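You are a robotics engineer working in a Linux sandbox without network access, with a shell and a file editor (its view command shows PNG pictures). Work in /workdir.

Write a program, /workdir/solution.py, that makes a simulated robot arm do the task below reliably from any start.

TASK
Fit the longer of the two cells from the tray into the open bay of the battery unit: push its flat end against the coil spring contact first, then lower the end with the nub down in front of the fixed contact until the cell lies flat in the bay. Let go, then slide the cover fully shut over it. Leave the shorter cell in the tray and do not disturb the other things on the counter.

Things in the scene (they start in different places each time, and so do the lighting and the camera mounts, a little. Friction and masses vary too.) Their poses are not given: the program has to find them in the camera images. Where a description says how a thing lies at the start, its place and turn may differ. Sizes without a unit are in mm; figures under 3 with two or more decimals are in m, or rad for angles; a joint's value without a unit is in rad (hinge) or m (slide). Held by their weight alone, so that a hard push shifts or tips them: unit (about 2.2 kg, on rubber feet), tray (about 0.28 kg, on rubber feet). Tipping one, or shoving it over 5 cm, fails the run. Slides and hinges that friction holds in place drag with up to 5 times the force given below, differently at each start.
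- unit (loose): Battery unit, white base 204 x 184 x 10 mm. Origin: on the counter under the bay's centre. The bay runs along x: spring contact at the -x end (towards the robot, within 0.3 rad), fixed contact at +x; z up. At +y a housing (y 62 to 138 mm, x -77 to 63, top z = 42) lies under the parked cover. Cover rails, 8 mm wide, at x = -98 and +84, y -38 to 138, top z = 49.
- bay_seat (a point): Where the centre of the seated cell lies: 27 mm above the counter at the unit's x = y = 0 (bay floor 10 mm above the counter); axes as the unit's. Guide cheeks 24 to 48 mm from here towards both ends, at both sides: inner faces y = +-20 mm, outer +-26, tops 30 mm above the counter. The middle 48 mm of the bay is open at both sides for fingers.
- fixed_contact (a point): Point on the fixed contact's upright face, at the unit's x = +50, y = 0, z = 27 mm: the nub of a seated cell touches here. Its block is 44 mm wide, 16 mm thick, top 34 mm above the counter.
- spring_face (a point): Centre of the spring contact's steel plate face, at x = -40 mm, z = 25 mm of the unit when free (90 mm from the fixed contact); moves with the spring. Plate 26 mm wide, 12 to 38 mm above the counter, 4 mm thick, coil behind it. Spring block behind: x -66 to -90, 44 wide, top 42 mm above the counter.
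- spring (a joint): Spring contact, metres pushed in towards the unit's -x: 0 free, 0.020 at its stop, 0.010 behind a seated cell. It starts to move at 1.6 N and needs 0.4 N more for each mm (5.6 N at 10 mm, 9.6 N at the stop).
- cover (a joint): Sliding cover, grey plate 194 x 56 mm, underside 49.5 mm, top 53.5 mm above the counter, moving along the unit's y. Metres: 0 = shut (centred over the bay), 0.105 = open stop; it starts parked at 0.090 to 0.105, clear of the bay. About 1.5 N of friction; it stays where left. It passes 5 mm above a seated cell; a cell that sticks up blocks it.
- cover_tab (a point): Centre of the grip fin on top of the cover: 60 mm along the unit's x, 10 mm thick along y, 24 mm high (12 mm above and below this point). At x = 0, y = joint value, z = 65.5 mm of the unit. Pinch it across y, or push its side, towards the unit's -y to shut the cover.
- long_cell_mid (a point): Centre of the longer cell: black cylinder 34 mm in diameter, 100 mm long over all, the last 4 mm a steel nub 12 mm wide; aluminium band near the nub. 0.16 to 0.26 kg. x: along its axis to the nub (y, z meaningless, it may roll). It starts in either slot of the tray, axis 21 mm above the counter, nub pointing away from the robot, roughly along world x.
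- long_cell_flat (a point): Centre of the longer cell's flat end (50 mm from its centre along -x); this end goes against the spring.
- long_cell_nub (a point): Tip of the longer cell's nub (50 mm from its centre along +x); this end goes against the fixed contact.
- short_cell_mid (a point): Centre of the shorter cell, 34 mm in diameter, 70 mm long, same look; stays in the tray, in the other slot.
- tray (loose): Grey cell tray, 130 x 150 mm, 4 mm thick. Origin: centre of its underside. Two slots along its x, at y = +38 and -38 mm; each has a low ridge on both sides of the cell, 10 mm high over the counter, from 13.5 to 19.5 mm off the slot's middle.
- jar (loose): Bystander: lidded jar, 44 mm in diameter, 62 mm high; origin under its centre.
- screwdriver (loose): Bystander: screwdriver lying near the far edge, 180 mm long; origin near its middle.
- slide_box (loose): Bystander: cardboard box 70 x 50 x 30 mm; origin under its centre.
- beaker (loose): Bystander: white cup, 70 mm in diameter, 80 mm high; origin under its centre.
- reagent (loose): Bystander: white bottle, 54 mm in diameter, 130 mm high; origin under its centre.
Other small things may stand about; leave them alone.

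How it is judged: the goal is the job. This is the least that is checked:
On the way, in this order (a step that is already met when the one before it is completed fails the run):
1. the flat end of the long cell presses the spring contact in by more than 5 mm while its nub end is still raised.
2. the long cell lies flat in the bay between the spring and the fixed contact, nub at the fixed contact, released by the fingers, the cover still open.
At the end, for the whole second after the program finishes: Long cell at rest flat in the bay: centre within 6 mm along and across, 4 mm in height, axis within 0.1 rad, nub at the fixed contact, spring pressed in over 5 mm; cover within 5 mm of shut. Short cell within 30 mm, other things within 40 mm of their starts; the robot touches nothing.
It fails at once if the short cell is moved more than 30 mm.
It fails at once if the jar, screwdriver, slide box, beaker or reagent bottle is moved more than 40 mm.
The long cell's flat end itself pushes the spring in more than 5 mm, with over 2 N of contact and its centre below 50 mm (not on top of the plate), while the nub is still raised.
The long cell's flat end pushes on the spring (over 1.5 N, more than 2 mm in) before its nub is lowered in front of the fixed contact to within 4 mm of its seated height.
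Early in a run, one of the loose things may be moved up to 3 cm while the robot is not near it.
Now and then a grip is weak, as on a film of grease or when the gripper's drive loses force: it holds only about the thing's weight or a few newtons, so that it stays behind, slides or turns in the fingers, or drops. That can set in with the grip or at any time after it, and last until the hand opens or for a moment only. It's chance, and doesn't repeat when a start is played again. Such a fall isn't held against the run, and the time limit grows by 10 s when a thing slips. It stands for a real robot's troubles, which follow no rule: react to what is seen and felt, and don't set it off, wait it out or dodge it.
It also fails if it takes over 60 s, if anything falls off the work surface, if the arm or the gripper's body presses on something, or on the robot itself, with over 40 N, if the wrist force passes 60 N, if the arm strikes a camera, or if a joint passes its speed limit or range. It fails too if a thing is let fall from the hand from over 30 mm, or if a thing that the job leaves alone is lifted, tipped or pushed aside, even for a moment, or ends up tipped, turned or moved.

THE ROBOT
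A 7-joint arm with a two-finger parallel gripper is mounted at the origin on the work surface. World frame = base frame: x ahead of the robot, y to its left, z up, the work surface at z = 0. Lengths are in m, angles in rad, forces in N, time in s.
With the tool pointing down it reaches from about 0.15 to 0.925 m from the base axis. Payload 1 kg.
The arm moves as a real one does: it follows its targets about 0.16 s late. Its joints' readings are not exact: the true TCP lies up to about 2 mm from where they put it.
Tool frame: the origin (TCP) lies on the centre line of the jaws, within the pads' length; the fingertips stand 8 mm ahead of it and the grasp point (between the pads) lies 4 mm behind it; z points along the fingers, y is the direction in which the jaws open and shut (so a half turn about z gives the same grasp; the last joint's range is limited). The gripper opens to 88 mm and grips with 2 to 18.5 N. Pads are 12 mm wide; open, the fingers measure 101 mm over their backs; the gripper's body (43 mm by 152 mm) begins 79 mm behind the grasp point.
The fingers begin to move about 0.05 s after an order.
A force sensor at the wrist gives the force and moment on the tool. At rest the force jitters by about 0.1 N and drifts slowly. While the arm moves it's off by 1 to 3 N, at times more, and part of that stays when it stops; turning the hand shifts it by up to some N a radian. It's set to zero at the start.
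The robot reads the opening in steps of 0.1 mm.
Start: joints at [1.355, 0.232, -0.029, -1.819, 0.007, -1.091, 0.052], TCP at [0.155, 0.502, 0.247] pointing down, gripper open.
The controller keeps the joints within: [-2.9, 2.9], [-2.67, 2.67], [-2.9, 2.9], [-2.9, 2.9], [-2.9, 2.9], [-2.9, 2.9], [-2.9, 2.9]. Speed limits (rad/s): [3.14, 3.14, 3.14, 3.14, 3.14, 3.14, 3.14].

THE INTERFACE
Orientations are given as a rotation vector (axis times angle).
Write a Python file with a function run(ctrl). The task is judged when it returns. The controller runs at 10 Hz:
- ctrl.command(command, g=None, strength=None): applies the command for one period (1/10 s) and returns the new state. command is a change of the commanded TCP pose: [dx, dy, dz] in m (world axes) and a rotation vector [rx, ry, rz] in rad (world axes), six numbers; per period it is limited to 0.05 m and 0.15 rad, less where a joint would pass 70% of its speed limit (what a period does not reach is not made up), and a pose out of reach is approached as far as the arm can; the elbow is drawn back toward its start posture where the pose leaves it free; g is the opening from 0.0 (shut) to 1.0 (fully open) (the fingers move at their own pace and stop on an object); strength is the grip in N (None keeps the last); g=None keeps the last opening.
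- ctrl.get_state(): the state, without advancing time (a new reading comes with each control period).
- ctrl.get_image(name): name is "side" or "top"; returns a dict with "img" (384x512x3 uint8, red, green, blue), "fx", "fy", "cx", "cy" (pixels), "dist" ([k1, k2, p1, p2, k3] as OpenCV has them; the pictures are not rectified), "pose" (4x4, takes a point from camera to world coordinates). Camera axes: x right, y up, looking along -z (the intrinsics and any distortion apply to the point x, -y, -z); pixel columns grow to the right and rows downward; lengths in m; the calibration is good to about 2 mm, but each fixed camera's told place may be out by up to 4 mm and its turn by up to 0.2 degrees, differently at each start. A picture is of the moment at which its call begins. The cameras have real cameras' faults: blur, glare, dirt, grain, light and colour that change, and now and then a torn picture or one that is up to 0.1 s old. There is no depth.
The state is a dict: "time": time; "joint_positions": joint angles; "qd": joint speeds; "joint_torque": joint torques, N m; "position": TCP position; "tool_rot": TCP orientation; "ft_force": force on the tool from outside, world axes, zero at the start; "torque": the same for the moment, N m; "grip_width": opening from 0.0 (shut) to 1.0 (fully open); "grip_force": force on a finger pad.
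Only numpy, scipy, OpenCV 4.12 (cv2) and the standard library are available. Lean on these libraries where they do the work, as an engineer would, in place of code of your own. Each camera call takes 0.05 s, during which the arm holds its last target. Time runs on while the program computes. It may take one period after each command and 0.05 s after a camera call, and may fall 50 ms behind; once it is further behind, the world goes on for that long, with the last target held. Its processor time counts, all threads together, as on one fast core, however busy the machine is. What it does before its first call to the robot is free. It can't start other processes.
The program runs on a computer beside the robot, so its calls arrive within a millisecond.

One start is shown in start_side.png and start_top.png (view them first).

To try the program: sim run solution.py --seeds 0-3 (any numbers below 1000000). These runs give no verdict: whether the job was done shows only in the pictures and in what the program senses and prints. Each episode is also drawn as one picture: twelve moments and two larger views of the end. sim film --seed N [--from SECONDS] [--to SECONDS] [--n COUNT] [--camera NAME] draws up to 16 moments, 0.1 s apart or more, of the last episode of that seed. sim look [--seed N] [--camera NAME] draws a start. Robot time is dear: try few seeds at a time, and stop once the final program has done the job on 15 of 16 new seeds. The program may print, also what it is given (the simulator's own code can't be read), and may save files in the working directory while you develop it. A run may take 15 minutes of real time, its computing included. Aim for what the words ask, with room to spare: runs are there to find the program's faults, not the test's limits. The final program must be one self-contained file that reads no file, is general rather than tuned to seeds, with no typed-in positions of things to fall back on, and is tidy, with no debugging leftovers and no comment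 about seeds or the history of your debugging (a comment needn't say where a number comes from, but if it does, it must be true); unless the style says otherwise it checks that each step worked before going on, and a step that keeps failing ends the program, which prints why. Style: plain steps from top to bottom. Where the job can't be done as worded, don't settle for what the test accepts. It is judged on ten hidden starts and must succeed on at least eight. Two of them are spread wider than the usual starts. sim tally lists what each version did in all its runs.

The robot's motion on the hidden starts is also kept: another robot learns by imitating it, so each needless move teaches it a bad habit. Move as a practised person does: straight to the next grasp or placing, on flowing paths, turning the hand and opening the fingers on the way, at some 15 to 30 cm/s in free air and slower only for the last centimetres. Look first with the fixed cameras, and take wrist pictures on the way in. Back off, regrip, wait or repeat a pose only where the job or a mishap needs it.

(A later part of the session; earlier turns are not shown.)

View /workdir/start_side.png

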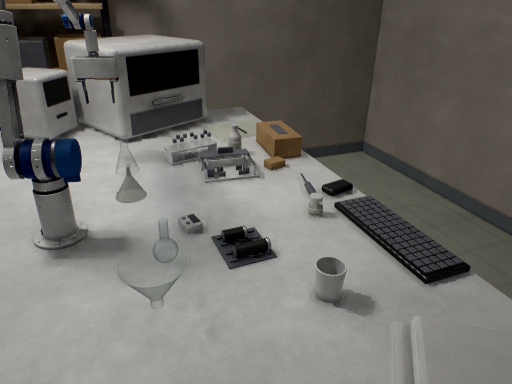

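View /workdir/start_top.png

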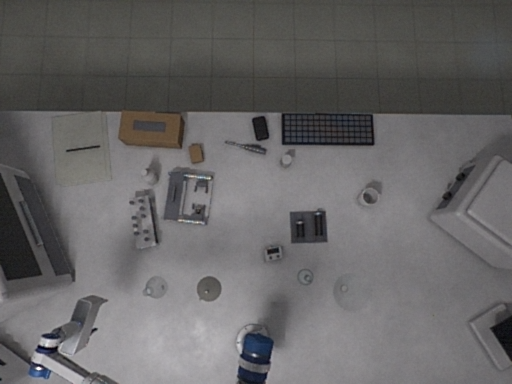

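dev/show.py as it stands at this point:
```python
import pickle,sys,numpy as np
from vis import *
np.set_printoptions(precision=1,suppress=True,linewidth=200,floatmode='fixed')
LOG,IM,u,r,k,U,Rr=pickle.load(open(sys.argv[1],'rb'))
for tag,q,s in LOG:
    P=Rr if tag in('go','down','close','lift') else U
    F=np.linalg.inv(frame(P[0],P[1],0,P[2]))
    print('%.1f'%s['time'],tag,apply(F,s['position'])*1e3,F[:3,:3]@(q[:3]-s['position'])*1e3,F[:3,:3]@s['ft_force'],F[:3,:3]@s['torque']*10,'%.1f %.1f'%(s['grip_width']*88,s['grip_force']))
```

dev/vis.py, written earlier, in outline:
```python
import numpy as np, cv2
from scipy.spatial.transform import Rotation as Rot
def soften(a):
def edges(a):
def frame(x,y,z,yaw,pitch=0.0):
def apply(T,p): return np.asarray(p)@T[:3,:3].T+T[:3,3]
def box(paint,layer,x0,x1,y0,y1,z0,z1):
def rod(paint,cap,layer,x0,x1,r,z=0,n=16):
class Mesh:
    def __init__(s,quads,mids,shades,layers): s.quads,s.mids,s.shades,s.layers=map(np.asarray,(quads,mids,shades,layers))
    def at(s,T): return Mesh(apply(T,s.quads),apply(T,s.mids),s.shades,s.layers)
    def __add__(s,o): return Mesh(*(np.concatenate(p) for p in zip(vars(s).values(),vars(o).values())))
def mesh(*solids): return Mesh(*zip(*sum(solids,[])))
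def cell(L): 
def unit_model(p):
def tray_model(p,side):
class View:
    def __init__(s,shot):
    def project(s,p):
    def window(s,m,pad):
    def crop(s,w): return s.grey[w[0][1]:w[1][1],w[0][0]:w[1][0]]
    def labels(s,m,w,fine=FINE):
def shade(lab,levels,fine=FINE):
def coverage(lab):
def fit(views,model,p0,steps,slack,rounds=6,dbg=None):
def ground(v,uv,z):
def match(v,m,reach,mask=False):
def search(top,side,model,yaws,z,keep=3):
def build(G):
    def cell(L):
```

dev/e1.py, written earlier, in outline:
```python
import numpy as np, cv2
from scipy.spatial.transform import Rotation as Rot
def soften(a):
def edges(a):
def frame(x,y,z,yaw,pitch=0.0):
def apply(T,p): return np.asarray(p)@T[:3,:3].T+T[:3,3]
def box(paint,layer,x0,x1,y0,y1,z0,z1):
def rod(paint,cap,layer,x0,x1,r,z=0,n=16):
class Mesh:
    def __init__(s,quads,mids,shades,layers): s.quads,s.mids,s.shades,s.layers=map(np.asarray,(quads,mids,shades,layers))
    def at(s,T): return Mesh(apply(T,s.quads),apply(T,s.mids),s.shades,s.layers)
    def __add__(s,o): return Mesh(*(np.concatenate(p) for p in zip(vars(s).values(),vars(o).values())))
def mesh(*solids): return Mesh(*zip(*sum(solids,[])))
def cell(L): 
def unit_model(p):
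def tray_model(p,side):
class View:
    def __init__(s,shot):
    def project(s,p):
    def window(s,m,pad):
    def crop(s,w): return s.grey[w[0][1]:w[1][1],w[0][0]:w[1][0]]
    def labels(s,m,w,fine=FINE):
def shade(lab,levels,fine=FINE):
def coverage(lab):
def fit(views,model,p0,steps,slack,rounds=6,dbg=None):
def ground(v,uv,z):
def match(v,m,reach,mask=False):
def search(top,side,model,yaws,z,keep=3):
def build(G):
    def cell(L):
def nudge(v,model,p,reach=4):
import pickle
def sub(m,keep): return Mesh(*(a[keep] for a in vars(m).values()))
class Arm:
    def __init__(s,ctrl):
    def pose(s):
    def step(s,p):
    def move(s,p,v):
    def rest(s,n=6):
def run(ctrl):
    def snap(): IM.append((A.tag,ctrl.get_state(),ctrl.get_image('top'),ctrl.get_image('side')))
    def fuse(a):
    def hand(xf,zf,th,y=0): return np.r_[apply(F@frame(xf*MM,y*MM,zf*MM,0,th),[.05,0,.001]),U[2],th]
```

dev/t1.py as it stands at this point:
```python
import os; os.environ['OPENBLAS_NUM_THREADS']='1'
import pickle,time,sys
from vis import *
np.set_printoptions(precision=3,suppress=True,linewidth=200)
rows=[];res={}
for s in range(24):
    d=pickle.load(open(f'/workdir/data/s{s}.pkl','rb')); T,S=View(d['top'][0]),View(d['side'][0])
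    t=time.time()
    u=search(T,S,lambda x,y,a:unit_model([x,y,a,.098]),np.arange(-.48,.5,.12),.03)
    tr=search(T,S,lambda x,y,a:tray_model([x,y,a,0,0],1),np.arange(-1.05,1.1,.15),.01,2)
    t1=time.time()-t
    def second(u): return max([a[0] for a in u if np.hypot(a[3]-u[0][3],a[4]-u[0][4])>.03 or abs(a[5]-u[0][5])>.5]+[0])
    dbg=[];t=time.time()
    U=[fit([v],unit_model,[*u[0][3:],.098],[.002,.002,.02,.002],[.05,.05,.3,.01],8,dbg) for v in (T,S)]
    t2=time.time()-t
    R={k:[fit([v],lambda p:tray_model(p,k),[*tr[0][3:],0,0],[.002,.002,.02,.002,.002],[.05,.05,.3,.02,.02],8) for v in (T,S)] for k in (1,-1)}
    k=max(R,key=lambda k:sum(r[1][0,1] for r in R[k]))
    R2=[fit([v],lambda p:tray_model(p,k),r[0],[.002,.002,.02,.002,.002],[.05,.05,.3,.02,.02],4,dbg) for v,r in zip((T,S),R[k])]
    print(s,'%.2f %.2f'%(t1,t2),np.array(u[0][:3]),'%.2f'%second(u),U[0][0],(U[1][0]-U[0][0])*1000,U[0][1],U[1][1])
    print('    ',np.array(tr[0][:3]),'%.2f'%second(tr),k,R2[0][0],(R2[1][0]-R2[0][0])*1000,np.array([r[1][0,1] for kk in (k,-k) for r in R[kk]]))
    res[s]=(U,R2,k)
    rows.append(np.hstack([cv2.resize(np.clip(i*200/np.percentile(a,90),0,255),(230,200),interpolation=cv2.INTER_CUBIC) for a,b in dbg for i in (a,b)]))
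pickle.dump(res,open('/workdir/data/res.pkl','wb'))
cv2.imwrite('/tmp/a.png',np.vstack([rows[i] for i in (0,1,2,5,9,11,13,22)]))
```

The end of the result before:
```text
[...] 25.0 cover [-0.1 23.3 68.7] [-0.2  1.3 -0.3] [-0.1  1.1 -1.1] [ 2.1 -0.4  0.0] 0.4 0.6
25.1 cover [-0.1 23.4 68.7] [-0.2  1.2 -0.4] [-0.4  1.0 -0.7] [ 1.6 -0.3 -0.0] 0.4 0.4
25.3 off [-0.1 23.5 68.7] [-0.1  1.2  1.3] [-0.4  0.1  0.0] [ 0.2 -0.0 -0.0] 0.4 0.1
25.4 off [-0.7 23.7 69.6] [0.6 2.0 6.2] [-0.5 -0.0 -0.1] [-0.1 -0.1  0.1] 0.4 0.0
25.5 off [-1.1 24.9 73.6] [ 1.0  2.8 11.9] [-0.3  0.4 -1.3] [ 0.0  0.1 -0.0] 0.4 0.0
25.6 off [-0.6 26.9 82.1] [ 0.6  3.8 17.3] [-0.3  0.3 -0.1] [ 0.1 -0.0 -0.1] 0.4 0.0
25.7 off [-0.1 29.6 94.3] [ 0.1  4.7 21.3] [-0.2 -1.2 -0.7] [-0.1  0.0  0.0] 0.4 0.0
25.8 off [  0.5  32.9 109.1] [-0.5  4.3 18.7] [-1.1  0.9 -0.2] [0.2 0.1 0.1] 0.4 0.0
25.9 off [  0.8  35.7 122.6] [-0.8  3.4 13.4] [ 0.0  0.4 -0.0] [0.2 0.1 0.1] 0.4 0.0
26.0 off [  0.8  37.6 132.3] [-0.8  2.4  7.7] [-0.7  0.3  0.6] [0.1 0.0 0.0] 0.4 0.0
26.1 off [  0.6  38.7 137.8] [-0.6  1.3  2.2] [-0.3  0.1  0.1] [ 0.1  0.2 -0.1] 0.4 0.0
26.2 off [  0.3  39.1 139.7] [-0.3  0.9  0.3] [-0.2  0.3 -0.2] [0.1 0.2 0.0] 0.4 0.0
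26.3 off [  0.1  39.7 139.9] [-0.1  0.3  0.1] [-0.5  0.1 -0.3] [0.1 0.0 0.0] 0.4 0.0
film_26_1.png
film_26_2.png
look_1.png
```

```bash
cd /workdir/dev; python3 show.py ../data/m_3827861.pkl | grep -E "close|lower|push|level|open|cover" | awk 'NR%2==0'; cat > ims.py <<'E'
import pickle,sys
from vis import *
rows=[]
for f in sys.argv[1:]:
    LOG,IM,*_=pickle.load(open(f,'rb'))
    for c in (2,3):
        r=[]
        for e in [IM[i] for i in (2,3,5,6,8,9)]:
            v=View(e[c]); uv=v.project(e[1]['position']+[0,0,.02])
            i=cv2.getRectSubPix(e[c]['img'][...,::-1].copy(),(90,110),tuple(np.round(uv)+.5)); i=cv2.resize(i,None,fx=3.6,fy=3.6,interpolation=cv2.INTER_CUBIC)
            cv2.putText(i,e[0],(5,15),0,.5,(0,0,255)); r.append(i)
        rows.append(np.hstack(r))
cv2.imwrite('/tmp/a.png',np.vstack(rows))
E
python3 ims.py ../data/m_3731099.pkl ../data/m_3827861.pkl
```

View /tmp/a.png

View /workdir/pics/film_26_2.png

```text
5.8 close [ -2.0 -37.6  22.0] [ 0.0 -0.4 -0.0] [-0.4 -0.3  0.2] [ 0.1 -0.0 -0.1] 54.8 0.0
6.0 close [ -1.9 -37.5  22.3] [-0.1 -0.5 -0.3] [-0.5 -0.4  0.4] [-0.1  0.0 -0.1] 50.8 0.0
6.2 close [ -1.9 -37.5  22.4] [-0.1 -0.5 -0.4] [-0.4 -0.3  0.3] [ 0.0  0.0 -0.2] 46.8 0.0
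6.4 close [ -1.9 -37.5  22.4] [-0.1 -0.5 -0.4] [-0.4 -0.5  0.1] [ 0.1 -0.0 -0.2] 42.8 0.0
6.6 close [ -1.8 -38.5  22.5] [-0.2  0.5 -0.5] [-0.2 -2.3 -0.6] [-2.8 -0.2 -0.1] 38.9 0.8
6.8 close [ -1.9 -39.1  22.6] [-0.1  1.1 -0.6] [ 0.4 -2.6  0.3] [-4.1 -0.4 -0.1] 34.9 1.1
7.0 close [ -1.9 -38.3  22.5] [-0.0  0.3 -0.5] [-0.2 -2.8  0.8] [-4.9 -0.0 -0.1] 33.4 18.5
7.2 close [ -1.9 -38.0  22.5] [-0.1 -0.0 -0.5] [-0.5 -3.1  1.3] [-5.3  0.2 -0.2] 33.4 18.5
10.4 lower [19.4  0.3 81.2] [ 0.1 -0.3 -1.2] [-0.4 -0.3 -2.1] [ 0.1  1.9 -0.0] 33.3 18.5
10.6 lower [20.1  0.3 80.0] [-0.6 -0.3 -3.7] [-0.2 -0.5 -2.5] [ 0.3  2.0 -0.1] 33.3 18.5
10.8 lower [20.6  0.4 75.7] [-1.1 -0.4 -5.3] [-0.4 -0.2 -2.1] [0.1 2.0 0.0] 33.3 18.5
11.0 lower [19.8  0.5 69.3] [-0.4 -0.5 -4.8] [-0.1 -0.7 -1.8] [ 0.0  2.1 -0.0] 33.3 18.5
11.2 lower [19.7  0.5 63.3] [-0.2 -0.5 -4.7] [-0.0 -0.6 -1.6] [ 0.1  2.0 -0.0] 33.3 18.5
11.4 lower [20.3  1.2 57.9] [-0.8 -1.2 -5.3] [-0.1  0.4  0.4] [1.7 1.7 0.0] 33.3 18.5
11.6 lower [20.9  2.5 52.7] [-1.4 -2.5 -5.2] [-0.0  2.3  0.4] [4.0 0.7 0.2] 33.4 18.5
11.8 lower [21.3  2.2 48.4] [-1.8 -2.2 -3.2] [2.7 2.3 1.4] [ 5.1 -2.7  0.4] 33.4 18.6
12.0 lower [21.4  2.1 47.7] [-1.9 -2.1 -2.5] [0.5 3.0 6.4] [ 6.0 -2.3  0.5] 33.4 18.6
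12.3 push [21.4  2.1 47.7] [-2.3 -2.1 -2.5] [0.5 2.9 6.4] [ 5.8 -2.5  0.2] 33.4 18.6
12.5 push [21.3  2.1 47.6] [-4.1 -2.1 -2.4] [0.6 3.4 8.4] [ 6.9 -3.7  0.6] 33.4 18.6
12.7 push [20.6  2.4 47.5] [-6.3 -2.4 -2.2] [3.6 3.4 6.3] [ 7.0 -7.3  0.2] 33.4 18.6
12.9 push [17.6  3.2 47.0] [-6.2 -3.2 -1.7] [4.1 3.8 4.1] [ 7.1 -8.2  0.2] 33.4 18.6
13.1 push [14.9  3.3 46.8] [-6.5 -3.3 -1.6] [5.8 3.8 2.8] [ 7.3 -9.2  0.4] 33.4 18.6
13.3 push [11.9  3.3 46.4] [-6.4 -3.3 -1.2] [6.0 4.2 1.4] [ 7.5 -9.8  0.2] 33.4 18.6
13.5 push [ 9.5  3.3 46.7] [-7.0 -3.3 -1.5] [6.7 4.0 1.6] [  7.4 -11.0   0.2] 33.4 18.6
13.7 push [ 7.2  3.1 47.1] [-7.6 -3.1 -1.8] [7.3 3.5 1.2] [  7.1 -12.3   0.3] 33.4 18.6
13.9 push [ 5.0  2.9 47.5] [-8.3 -2.9 -2.2] [8.3 3.5 1.3] [  6.8 -13.8   0.3] 33.4 18.6
14.1 push [ 3.0  2.7 47.8] [-8.2 -2.7 -2.6] [9.6 3.5 1.2] [  6.5 -15.0   0.2] 33.4 18.6
14.3 push [ 1.7  2.6 47.9] [-7.2 -2.6 -2.7] [8.9 3.5 0.6] [  6.2 -14.0   0.2] 33.4 18.6
14.5 push [ 0.6  2.3 47.4] [-6.2 -2.3 -2.2] [8.1 3.1 1.2] [  6.0 -13.4  -0.1] 33.4 18.6
14.8 level [ 0.5  2.1 47.4] [-6.0 -2.1 -3.0] [9.0 4.3 1.3] [  8.2 -15.2   0.2] 33.4 18.6
15.0 level [ 0.6  2.2 47.3] [-5.9 -2.2 -4.8] [8.7 3.7 1.2] [  7.3 -15.4   0.1] 33.4 18.6
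15.2 level [-0.1  1.7 45.0] [-5.1 -1.7 -4.7] [7.9 4.3 1.1] [  6.8 -13.5  -0.2] 33.4 18.6
15.4 level [ 0.7  2.0 43.1] [-5.7 -2.0 -5.1] [8.1 3.7 2.8] [  7.2 -14.0   0.0] 33.4 18.6
15.6 level [ 1.6  2.8 41.8] [-6.4 -2.8 -6.0] [6.5 4.0 6.6] [  7.7 -13.7   1.4] 33.4 18.4
15.8 level [ 2.5  4.2 40.1] [-7.2 -4.2 -6.5] [7.2 5.8 6.0] [  9.9 -15.4   1.7] 33.4 18.4
16.0 level [ 2.7  5.6 37.8] [-7.2 -5.6 -5.8] [7.9 5.9 4.9] [ 11.7 -16.1   1.8] 33.4 18.4
16.2 level [ 2.2  6.0 35.6] [-6.5 -6.0 -4.8] [7.7 6.0 2.3] [ 11.2 -14.4   1.5] 33.4 18.4
16.4 level [-0.5  3.4 32.5] [-3.6 -3.4 -2.6] [6.6 4.9 0.8] [  9.3 -12.0  -1.1] 33.4 18.6
16.6 level [ 0.1  3.4 32.1] [-4.0 -3.4 -3.2] [5.7 5.2 3.0] [  9.1 -11.1  -1.4] 33.4 18.6
16.8 level [ 0.8  3.5 31.7] [-4.4 -3.5 -3.7] [5.7 4.8 4.4] [  9.3 -10.8  -2.0] 33.4 18.6
17.0 level [ 1.3  3.7 31.1] [-4.7 -3.7 -4.0] [5.5 5.1 5.3] [  9.4 -10.9  -2.2] 33.4 18.6
17.2 level [ 1.6  3.9 30.4] [-4.9 -3.9 -4.3] [4.7 5.2 5.8] [  9.8 -10.9  -2.5] 33.4 18.6
17.4 level [ 1.5  3.7 29.0] [-4.6 -3.7 -3.6] [5.5 5.6 3.1] [  9.8 -12.2  -1.6] 33.4 18.6
17.6 level [ 1.3  3.8 28.2] [-4.3 -3.8 -3.2] [4.8 4.9 4.9] [  9.6 -10.4  -1.1] 33.4 18.5
17.8 level [ 1.3  3.8 28.1] [-4.3 -3.8 -3.1] [4.7 4.9 5.4] [  9.1 -10.2  -0.8] 33.4 18.5
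18.1 open [-1.1  2.3 27.1] [-1.9 -2.3 -2.1] [-0.2  0.6  0.5] [ 0.4 -0.1 -0.1] 37.4 0.1
18.3 open [-5.6 -0.9 23.5] [2.6 0.9 1.5] [-0.0  0.1  0.5] [-0.1 -0.1 -0.0] 52.5 0.0
18.5 open [-4.9 -0.7 23.9] [1.9 0.7 1.1] [-0.1  0.4 -0.4] [ 0.0 -0.1 -0.1] 52.8 0.0
21.1 cover [  0.1 130.7  68.5] [-0.1 -2.1 -0.5] [-0.4 -0.2  0.1] [-0.0 -0.1  0.0] 0.4 0.0
21.3 cover [ -0.9 128.6  67.1] [ 0.9 -7.4  0.9] [-0.7  0.5 -0.1] [ 0.3 -0.0  0.1] 0.4 0.0
21.5 cover [ -0.8 119.6  67.4] [  0.8 -10.1   0.6] [ 0.2 -0.1  0.0] [0.4 0.2 0.0] 0.4 0.2
21.7 cover [ -1.0 114.0  67.7] [  1.0 -16.1   0.3] [ 0.8  6.6 -3.8] [12.7 -2.6 -0.2] 0.4 3.5
21.9 cover [ -1.4 103.7  67.7] [  1.4 -17.5   0.3] [ 1.6  6.5 -3.4] [12.8 -2.5 -0.2] 0.4 3.5
22.1 cover [-1.8 92.8 67.6] [  1.8 -18.2   0.4] [ 0.7  6.7 -3.1] [12.6 -1.6 -0.2] 0.4 3.5
22.3 cover [-2.1 81.3 67.6] [  2.1 -18.4   0.4] [-0.2  7.2 -2.8] [12.8 -0.1 -0.4] 0.4 3.5
22.5 cover [-2.5 69.9 67.6] [  2.5 -18.6   0.4] [-1.1  7.0 -2.2] [12.7  1.5 -0.4] 0.4 3.6
22.7 cover [-2.8 58.4 67.6] [  2.8 -18.8   0.4] [-2.3  7.3 -0.8] [12.6  2.8 -0.4] 0.4 3.6
22.9 cover [-3.2 46.9 67.5] [  3.2 -17.9   0.5] [-3.1  6.4 -0.8] [12.7  4.3 -0.4] 0.4 3.6
23.1 cover [-3.5 37.6 67.5] [  3.5 -14.8   0.5] [-3.8  6.3  0.1] [12.5  5.6 -0.5] 0.4 3.6
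23.3 cover [-3.7 32.4 67.5] [  3.7 -12.5   0.5] [-3.7  7.0  0.5] [12.3  5.9 -0.5] 0.4 3.6
23.5 cover [-3.8 29.4 67.5] [  3.8 -12.3   0.5] [-4.2  6.7  0.9] [12.5  6.2 -0.5] 0.4 3.6
23.7 cover [-3.8 26.6 67.5] [  3.8 -12.4   0.5] [-4.3  7.0  0.6] [12.5  6.5 -0.7] 0.4 3.6
23.9 cover [-3.9 23.7 67.5] [  3.9 -12.4   0.5] [-4.6  6.8  1.2] [12.3  6.9 -0.7] 0.4 3.6
24.1 cover [-4.0 20.9 67.5] [  4.0 -12.4   0.5] [-4.3  7.5  1.4] [12.5  7.3 -0.7] 0.4 3.6
24.3 cover [-4.0 19.1 67.5] [  4.0 -13.5   0.5] [-4.2  8.8 -0.1] [15.7  6.9 -0.6] 0.4 4.5
24.5 cover [-3.0 16.5 67.6] [  3.0 -13.4   0.4] [-2.2  7.9 -1.0] [14.6  3.6 -0.5] 0.4 4.2
24.7 cover [-2.5 14.5 67.6] [  2.5 -12.5   0.4] [-2.0  7.6 -1.5] [14.6  2.3 -0.4] 0.4 4.2
24.9 cover [-2.4 13.8 67.6] [  2.4 -11.8   0.4] [-1.7  8.3 -1.5] [14.7  1.9 -0.4] 0.4 4.2
```

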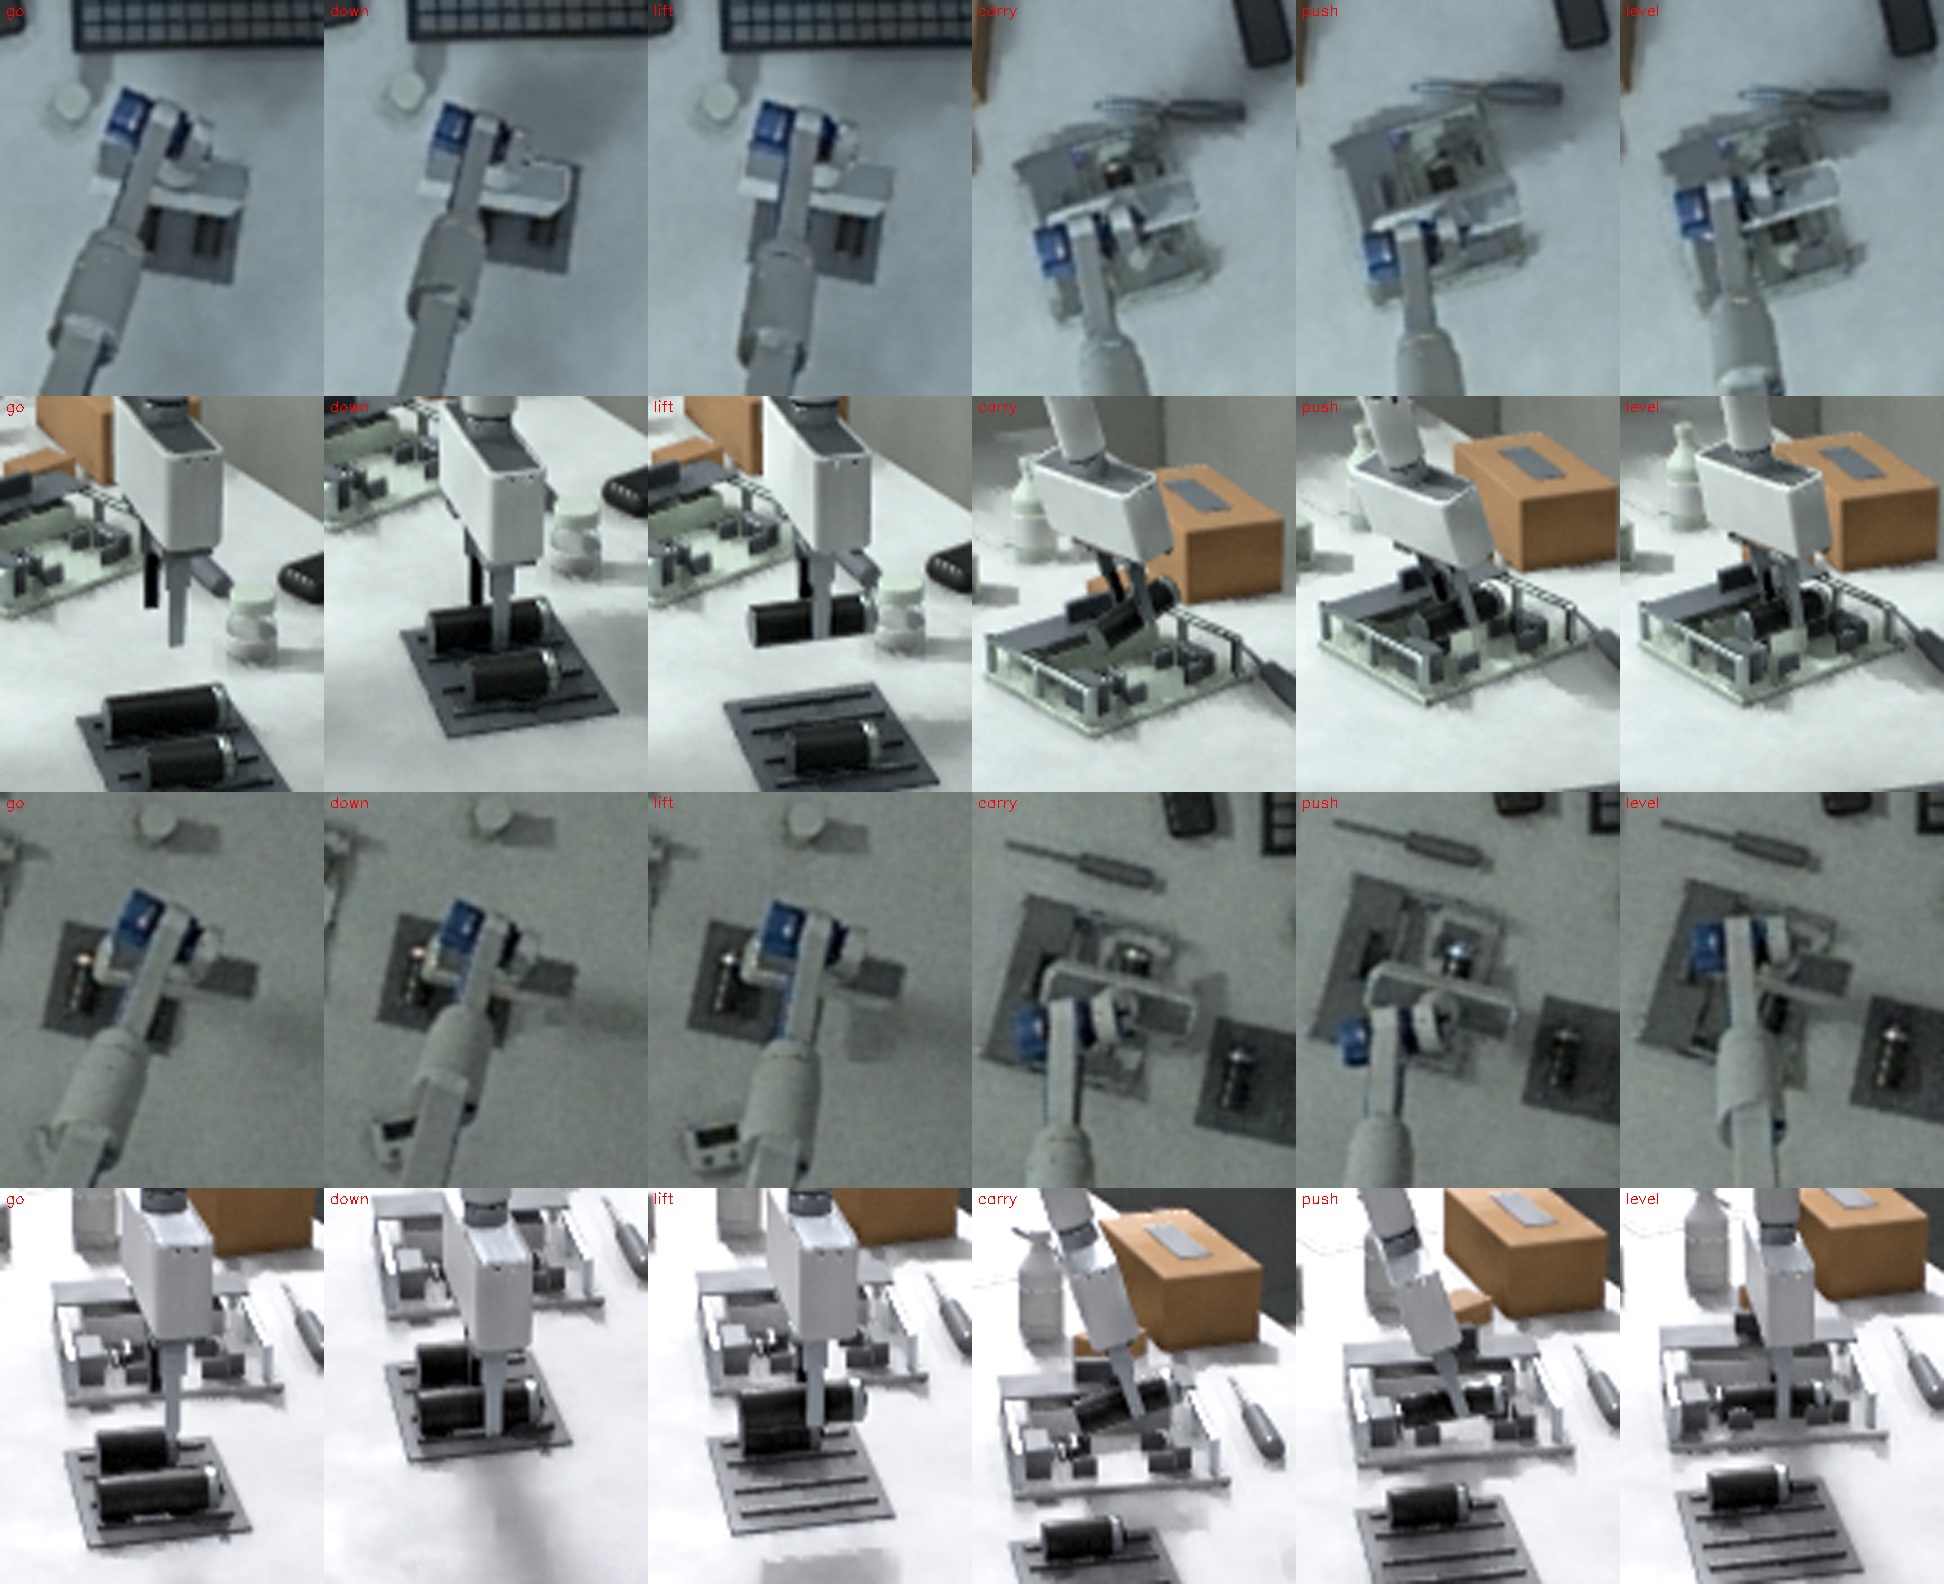

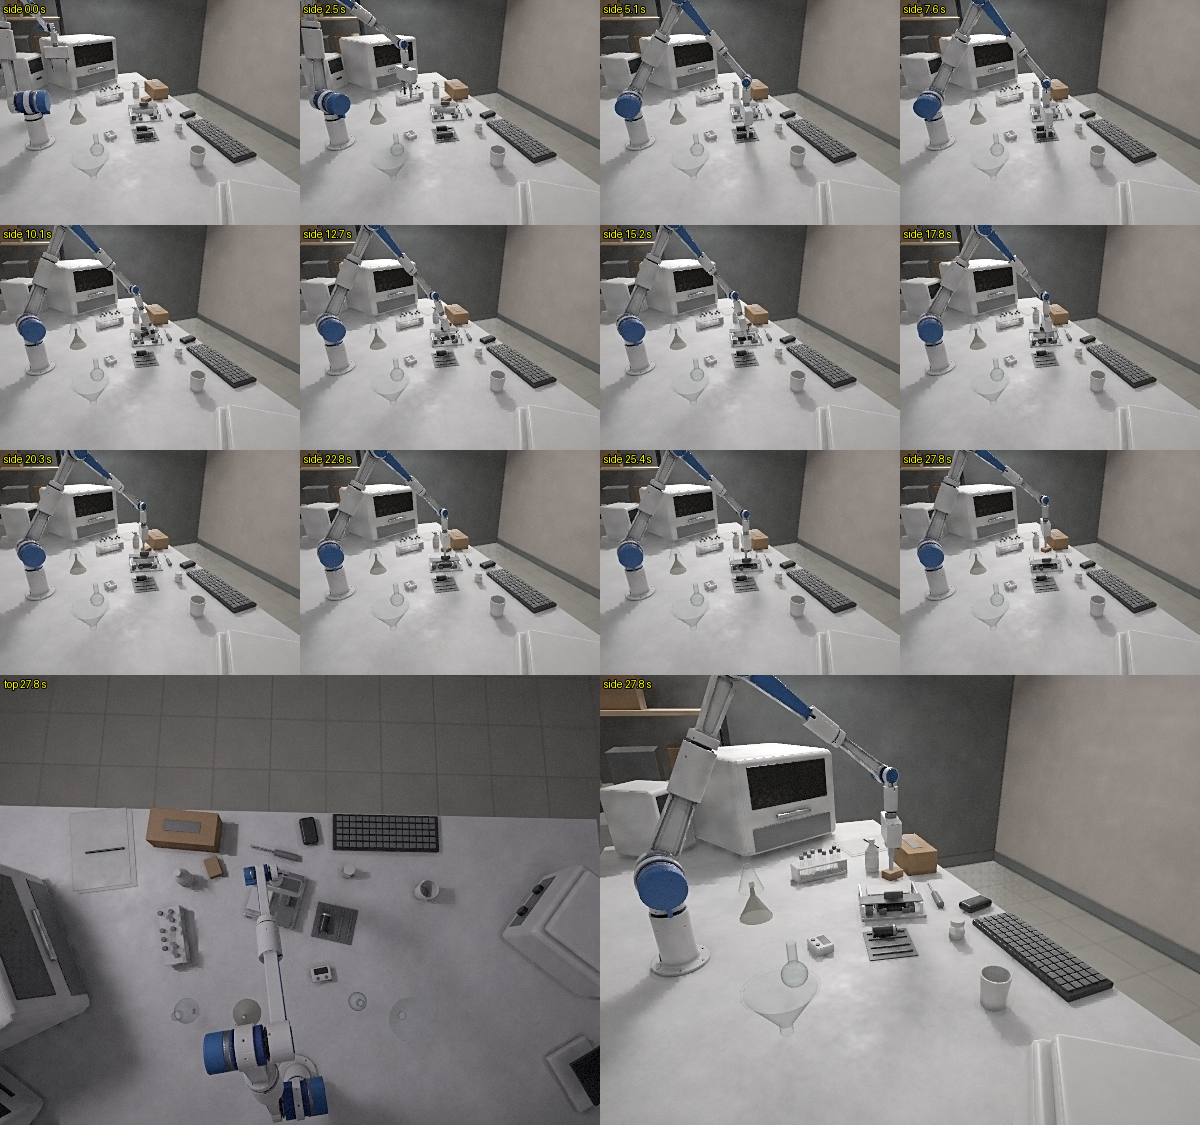

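```bash
cd /workdir/dev; cat > t5.py <<'E'
from e1 import *
np.set_printoptions(precision=1,suppress=True,linewidth=200)
for f in ('3731099','3827861'):
    LOG,IM,u,r,k,U,Rr=pickle.load(open(f'../data/m_{f}.pkl','rb')); tm=lambda p:tray_model(p,k)
    for e in IM[:8]:
        T,S=View(e[2]),View(e[3])
        b=[fit([v],bay,nudge(v,bay,p[:3],10),[.002,.002,.02],[.05,.05,.3],6)[0] for v,p in zip((T,S),u)]
        uu=[fit([v],unit_model,np.r_[p,.098],[.002,.002,.02,.002],[.05,.05,.3,.01],8) for v,p in zip((T,S),b)]
        rr=[fit([v],tm,nudge(v,tm,p,10),[.002,.002,.02,.002,.002],[.05,.05,.3,.02,.02],8) for v,p in zip((T,S),r)]
        print(e[0],'%.1f'%e[1]['time'],*[str((a[0]-p)[:3]*1e3)+' %.2f'%a[1][0,1] for a,p in zip(uu+rr,u+r)])
    for tag,q,s in LOG[::3]:
        if tag in('push','level','lower'):
            R=frame(*q)[:3,:3]@FLIP; d=Rot.from_matrix(Rot.from_rotvec(s['tool_rot']).as_matrix()@R.T).as_rotvec(); F=frame(0,0,0,q[3])[:3,:3]
            print(tag,d@F*1e3,(s['position']-q[:3])@F*1e3,s['ft_force']@F)
E
python3 t5.py
```

```text
 0.0 [ 0.  -0.   0.5] 0.41 [0.1 0.2 0.7] 0.51 [-0.   0.   0.1] 0.91 [-0.1  0.1 -0.5] 0.65
go 2.5 [ 0.7 -0.  -2.1] 0.39 [ 24.9 -11.2   0.3] 0.30 [ 0.  -0.   0.2] 0.91 [0.1 0.4 0.5] 0.62
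go 4.2 [ 22.7 -10.2   2.7] 0.34 [ 21.7 -11.7   0.8] 0.40 [ -0.6  -0.5 -21.5] 0.22 [-0.  -0.4 -1.1] 0.65
down 5.7 [ 22.5 -10.4   3. ] 0.34 [ 22.1 -11.9   2.7] 0.36 [ 2.1 -1.1 -7.1] 0.15 [0.1 0.5 1.4] 0.50
close 7.5 [ 22.6 -10.3   3.3] 0.34 [ 22.3 -11.6   3.7] 0.36 [-36.6  13.6 -13.8] 0.14 [1.3 6.5 2.2] 0.53
lift 8.8 [ 22.6 -10.3   3. ] 0.33 [ 21.7 -11.9   0.5] 0.43 [-7.5  9.4 -4.6] 0.15 [1.5 8.2 0.5] 0.53
carry 10.8 [ 29.2 -10.5  19.6] 0.10 [ 22.2 -11.4  -1.4] 0.41 [1.4 6.7 1.2] 0.77 [1.5 8.3 1.4] 0.55
lower 12.7 [22.5 -9.4 -1.3] 0.09 [ 22.3 -11.8  -1.1] 0.36 [1.4 6.7 0.8] 0.77 [1.6 8.3 0.5] 0.56
lower [ 0.  -0.6 -0.4] [-0.   0.2  0.9] [-1.   0.1 -2.5]
lower [-0.1 -1.7 -0.1] [0.6 0.3 4.3] [-0.9  0.6 -2.2]
lower [-0.1 -2.4  0. ] [1.1 0.4 5.1] [-1.4  0.3 -2.4]
lower [-0.3 -5.1  0.5] [2.1 0.5 5.8] [ 0.9  0.4 -0.1]
lower [-0.3 -6.7  0.6] [2.8 0.6 6. ] [2.9 0.7 2.4]
lower [-0.5 -6.6  0.5] [2.4 0.6 4.2] [-2.1  1.5 13.1]
push [-0.7 -7.8  0.6] [2.8 0.6 4.2] [-1.6  1.5 13.4]
push [-0.7 -9.9  0.7] [6.1 0.6 4.1] [-0.5  1.5 14.5]
push [ -0.9 -14.4   1.7] [9.1 0.7 4.2] [5.3 0.8 8.6]
push [ -0.7 -11.7   1.6] [8.1 0.8 2.7] [ 7.1 -0.   3.7]
push [ -0.8 -12.9   2. ] [8.7 0.8 2.9] [7.9 0.1 3.7]
push [ -0.9 -14.1   2.5] [9.3 0.9 3.1] [8.5 0.5 2.9]
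push [ -1.2 -16.7   3.2] [9.8 1.  3.7] [10.6  0.2  2.2]
push [ -1.  -17.9   3.4] [9.1 1.2 3.9] [10.2 -0.2  2.2]
level [ -1.2 -31.3   3.8] [8.5 1.3 4.9] [11.7 -0.2  1.8]
level [ -0.4 -49.9   3.1] [7.5 1.4 6.5] [6.7 1.1 7.6]
level [ -0.5 -55.2   2.4] [8.6 1.3 9.6] [ 2.   1.5 19.2]
level [-0.9 -6.2  0.3] [3.  0.2 0.9] [5.2 0.7 2.7]
level [ -0.7 -15.5   0.7] [3.6 0.3 2.4] [6.2 0.3 1.6]
level [ -0.6 -17.1   1. ] [4.  0.4 3.7] [3.8 0.7 6.4]
level [ -0.7 -19.5   0.9] [5.  0.4 5. ] [ 2.8  1.8 10.1]
level [ -0.7 -21.3   0.6] [5.6 0.5 6.3] [ 1.9  1.9 13.5]
level [-0.9  1.9 -0.3] [ 0.3 -0.   0.1] [ 2.6  2.2 11.9]
level [-1.  -3.1 -0.3] [ 1.7 -0.   0.2] [4.4 1.2 3.3]
 0.0 [-0.  -0.  -0.2] 0.40 [ 0.  0. -0.] 0.61 [ 0.  -0.1 -0.1] 0.64 [0.  0.  0.1] 0.69
go 2.4 [14.8 11.3 -0.4] 0.44 [14.8 10.6 -3.7] 0.59 [-0.1 -0.1  0.2] 0.65 [-0.   0.  -0.1] 0.70
go 4.0 [14.9 11.3 -0.2] 0.44 [14.6 10.1 -3.8] 0.44 [ -0.6  -0.4 -13.8] 0.17 [ 0.   0.1 -0.4] 0.67
down 5.5 [14.8 11.1  0.2] 0.42 [14.2  9.4 -6.4] 0.38 [ 1.3  1.5 26. ] 0.16 [0.1 0.  0.3] 0.51
close 7.3 [14.8 10.8  1.3] 0.42 [14.2  9.5 -5.7] 0.37 [ 1.5  1.9 23.8] 0.23 [0.6 3.  0.8] 0.52
lift 8.6 [14.9 11.2  0.5] 0.43 [14.2  9.3 -4.8] 0.36 [ 1.4  4.3 11.1] 0.15 [0.9 4.2 3.7] 0.59
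carry 10.2 [  3.7  16.7 -36.2] 0.11 [14.8 10.5 -3.8] 0.49 [0.5 3.5 0.3] 0.67 [0.7 3.7 3. ] 0.63
lower 12.1 [  1.   20.4 -34.2] 0.09 [14.6  9.9 -5.1] 0.43 [0.7 3.5 2.7] 0.68 [0.5 3.6 3.2] 0.65
lower [-0.  -1.1 -0.3] [-0.1  0.3  1.2] [-0.4 -0.3 -2.1]
lower [-0.3 -3.8 -0.9] [1.4 0.2 5.2] [ 0.2  0.3 -2.2]
lower [-0.2 -1.5 -0.1] [0.4 0.5 4.8] [-0.1 -0.7 -1.8]
lower [-0.  -1.4 -0.1] [0.2 0.5 4.8] [-0.4 -0.4 -1.1]
lower [ 2.4 -4.6  1.5] [1.4 2.5 5.2] [-0.   2.3  0.4]
lower [ 2.  -5.2  1.2] [1.9 2.1 2.6] [0.6 3.2 5.2]
push [ 2.2 -6.   1.2] [2.3 2.1 2.5] [0.5 2.9 6.4]
push [ 3.3 -7.9  0.3] [5.5 2.1 2.4] [2.  3.2 7.3]
push [ 4.7 -8.   1.6] [6.2 3.2 1.7] [4.1 3.8 4.1]
push [ 4.7 -7.6  1.7] [6.2 3.3 1.1] [6.  3.6 1.3]
push [ 4.9 -8.9  1.4] [7.  3.3 1.5] [6.7 4.  1.6]
push [  5.2 -10.9   1. ] [8. 3. 2.] [7.9 3.5 1.5]
push [  5.5 -12.8   0.5] [8.2 2.7 2.6] [9.6 3.5 1.2]
push [  4.9 -11.5   0.2] [6.3 2.3 2.2] [8.3 2.9 1.3]
level [  4.4 -25.5  -0.2] [6.  2.1 3. ] [9.  4.3 1.3]
level [  4.1 -45.8  -0.2] [5.5 2.  5. ] [6.8 3.8 1.1]
level [  4.  -48.   -0.1] [5.7 2.  5.1] [8.1 3.7 2.8]
level [  5.2 -51.4   3. ] [6.9 3.4 6.4] [7.3 4.8 6.3]
level [  7.3 -41.6   5.2] [7.2 5.6 5.8] [7.9 5.9 4.9]
level [  5.3 -17.7   3.4] [4.6 4.5 3.3] [6.7 5.2 1.3]
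level [  4.6 -14.9   0.8] [4.  3.4 3.2] [5.7 5.2 3. ]
level [  5.1 -16.2   0.3] [4.6 3.6 3.9] [5.6 4.8 5.5]
level [  5.5 -17.    0.1] [4.9 3.9 4.3] [4.7 5.2 5.8]
level [  4.9 -14.5   1.6] [4.3 3.8 3.1] [5.7 5.  3.5]
level [  4.9 -12.5   1.5] [4.3 3.8 3.1] [4.7 4.9 5.4]
```

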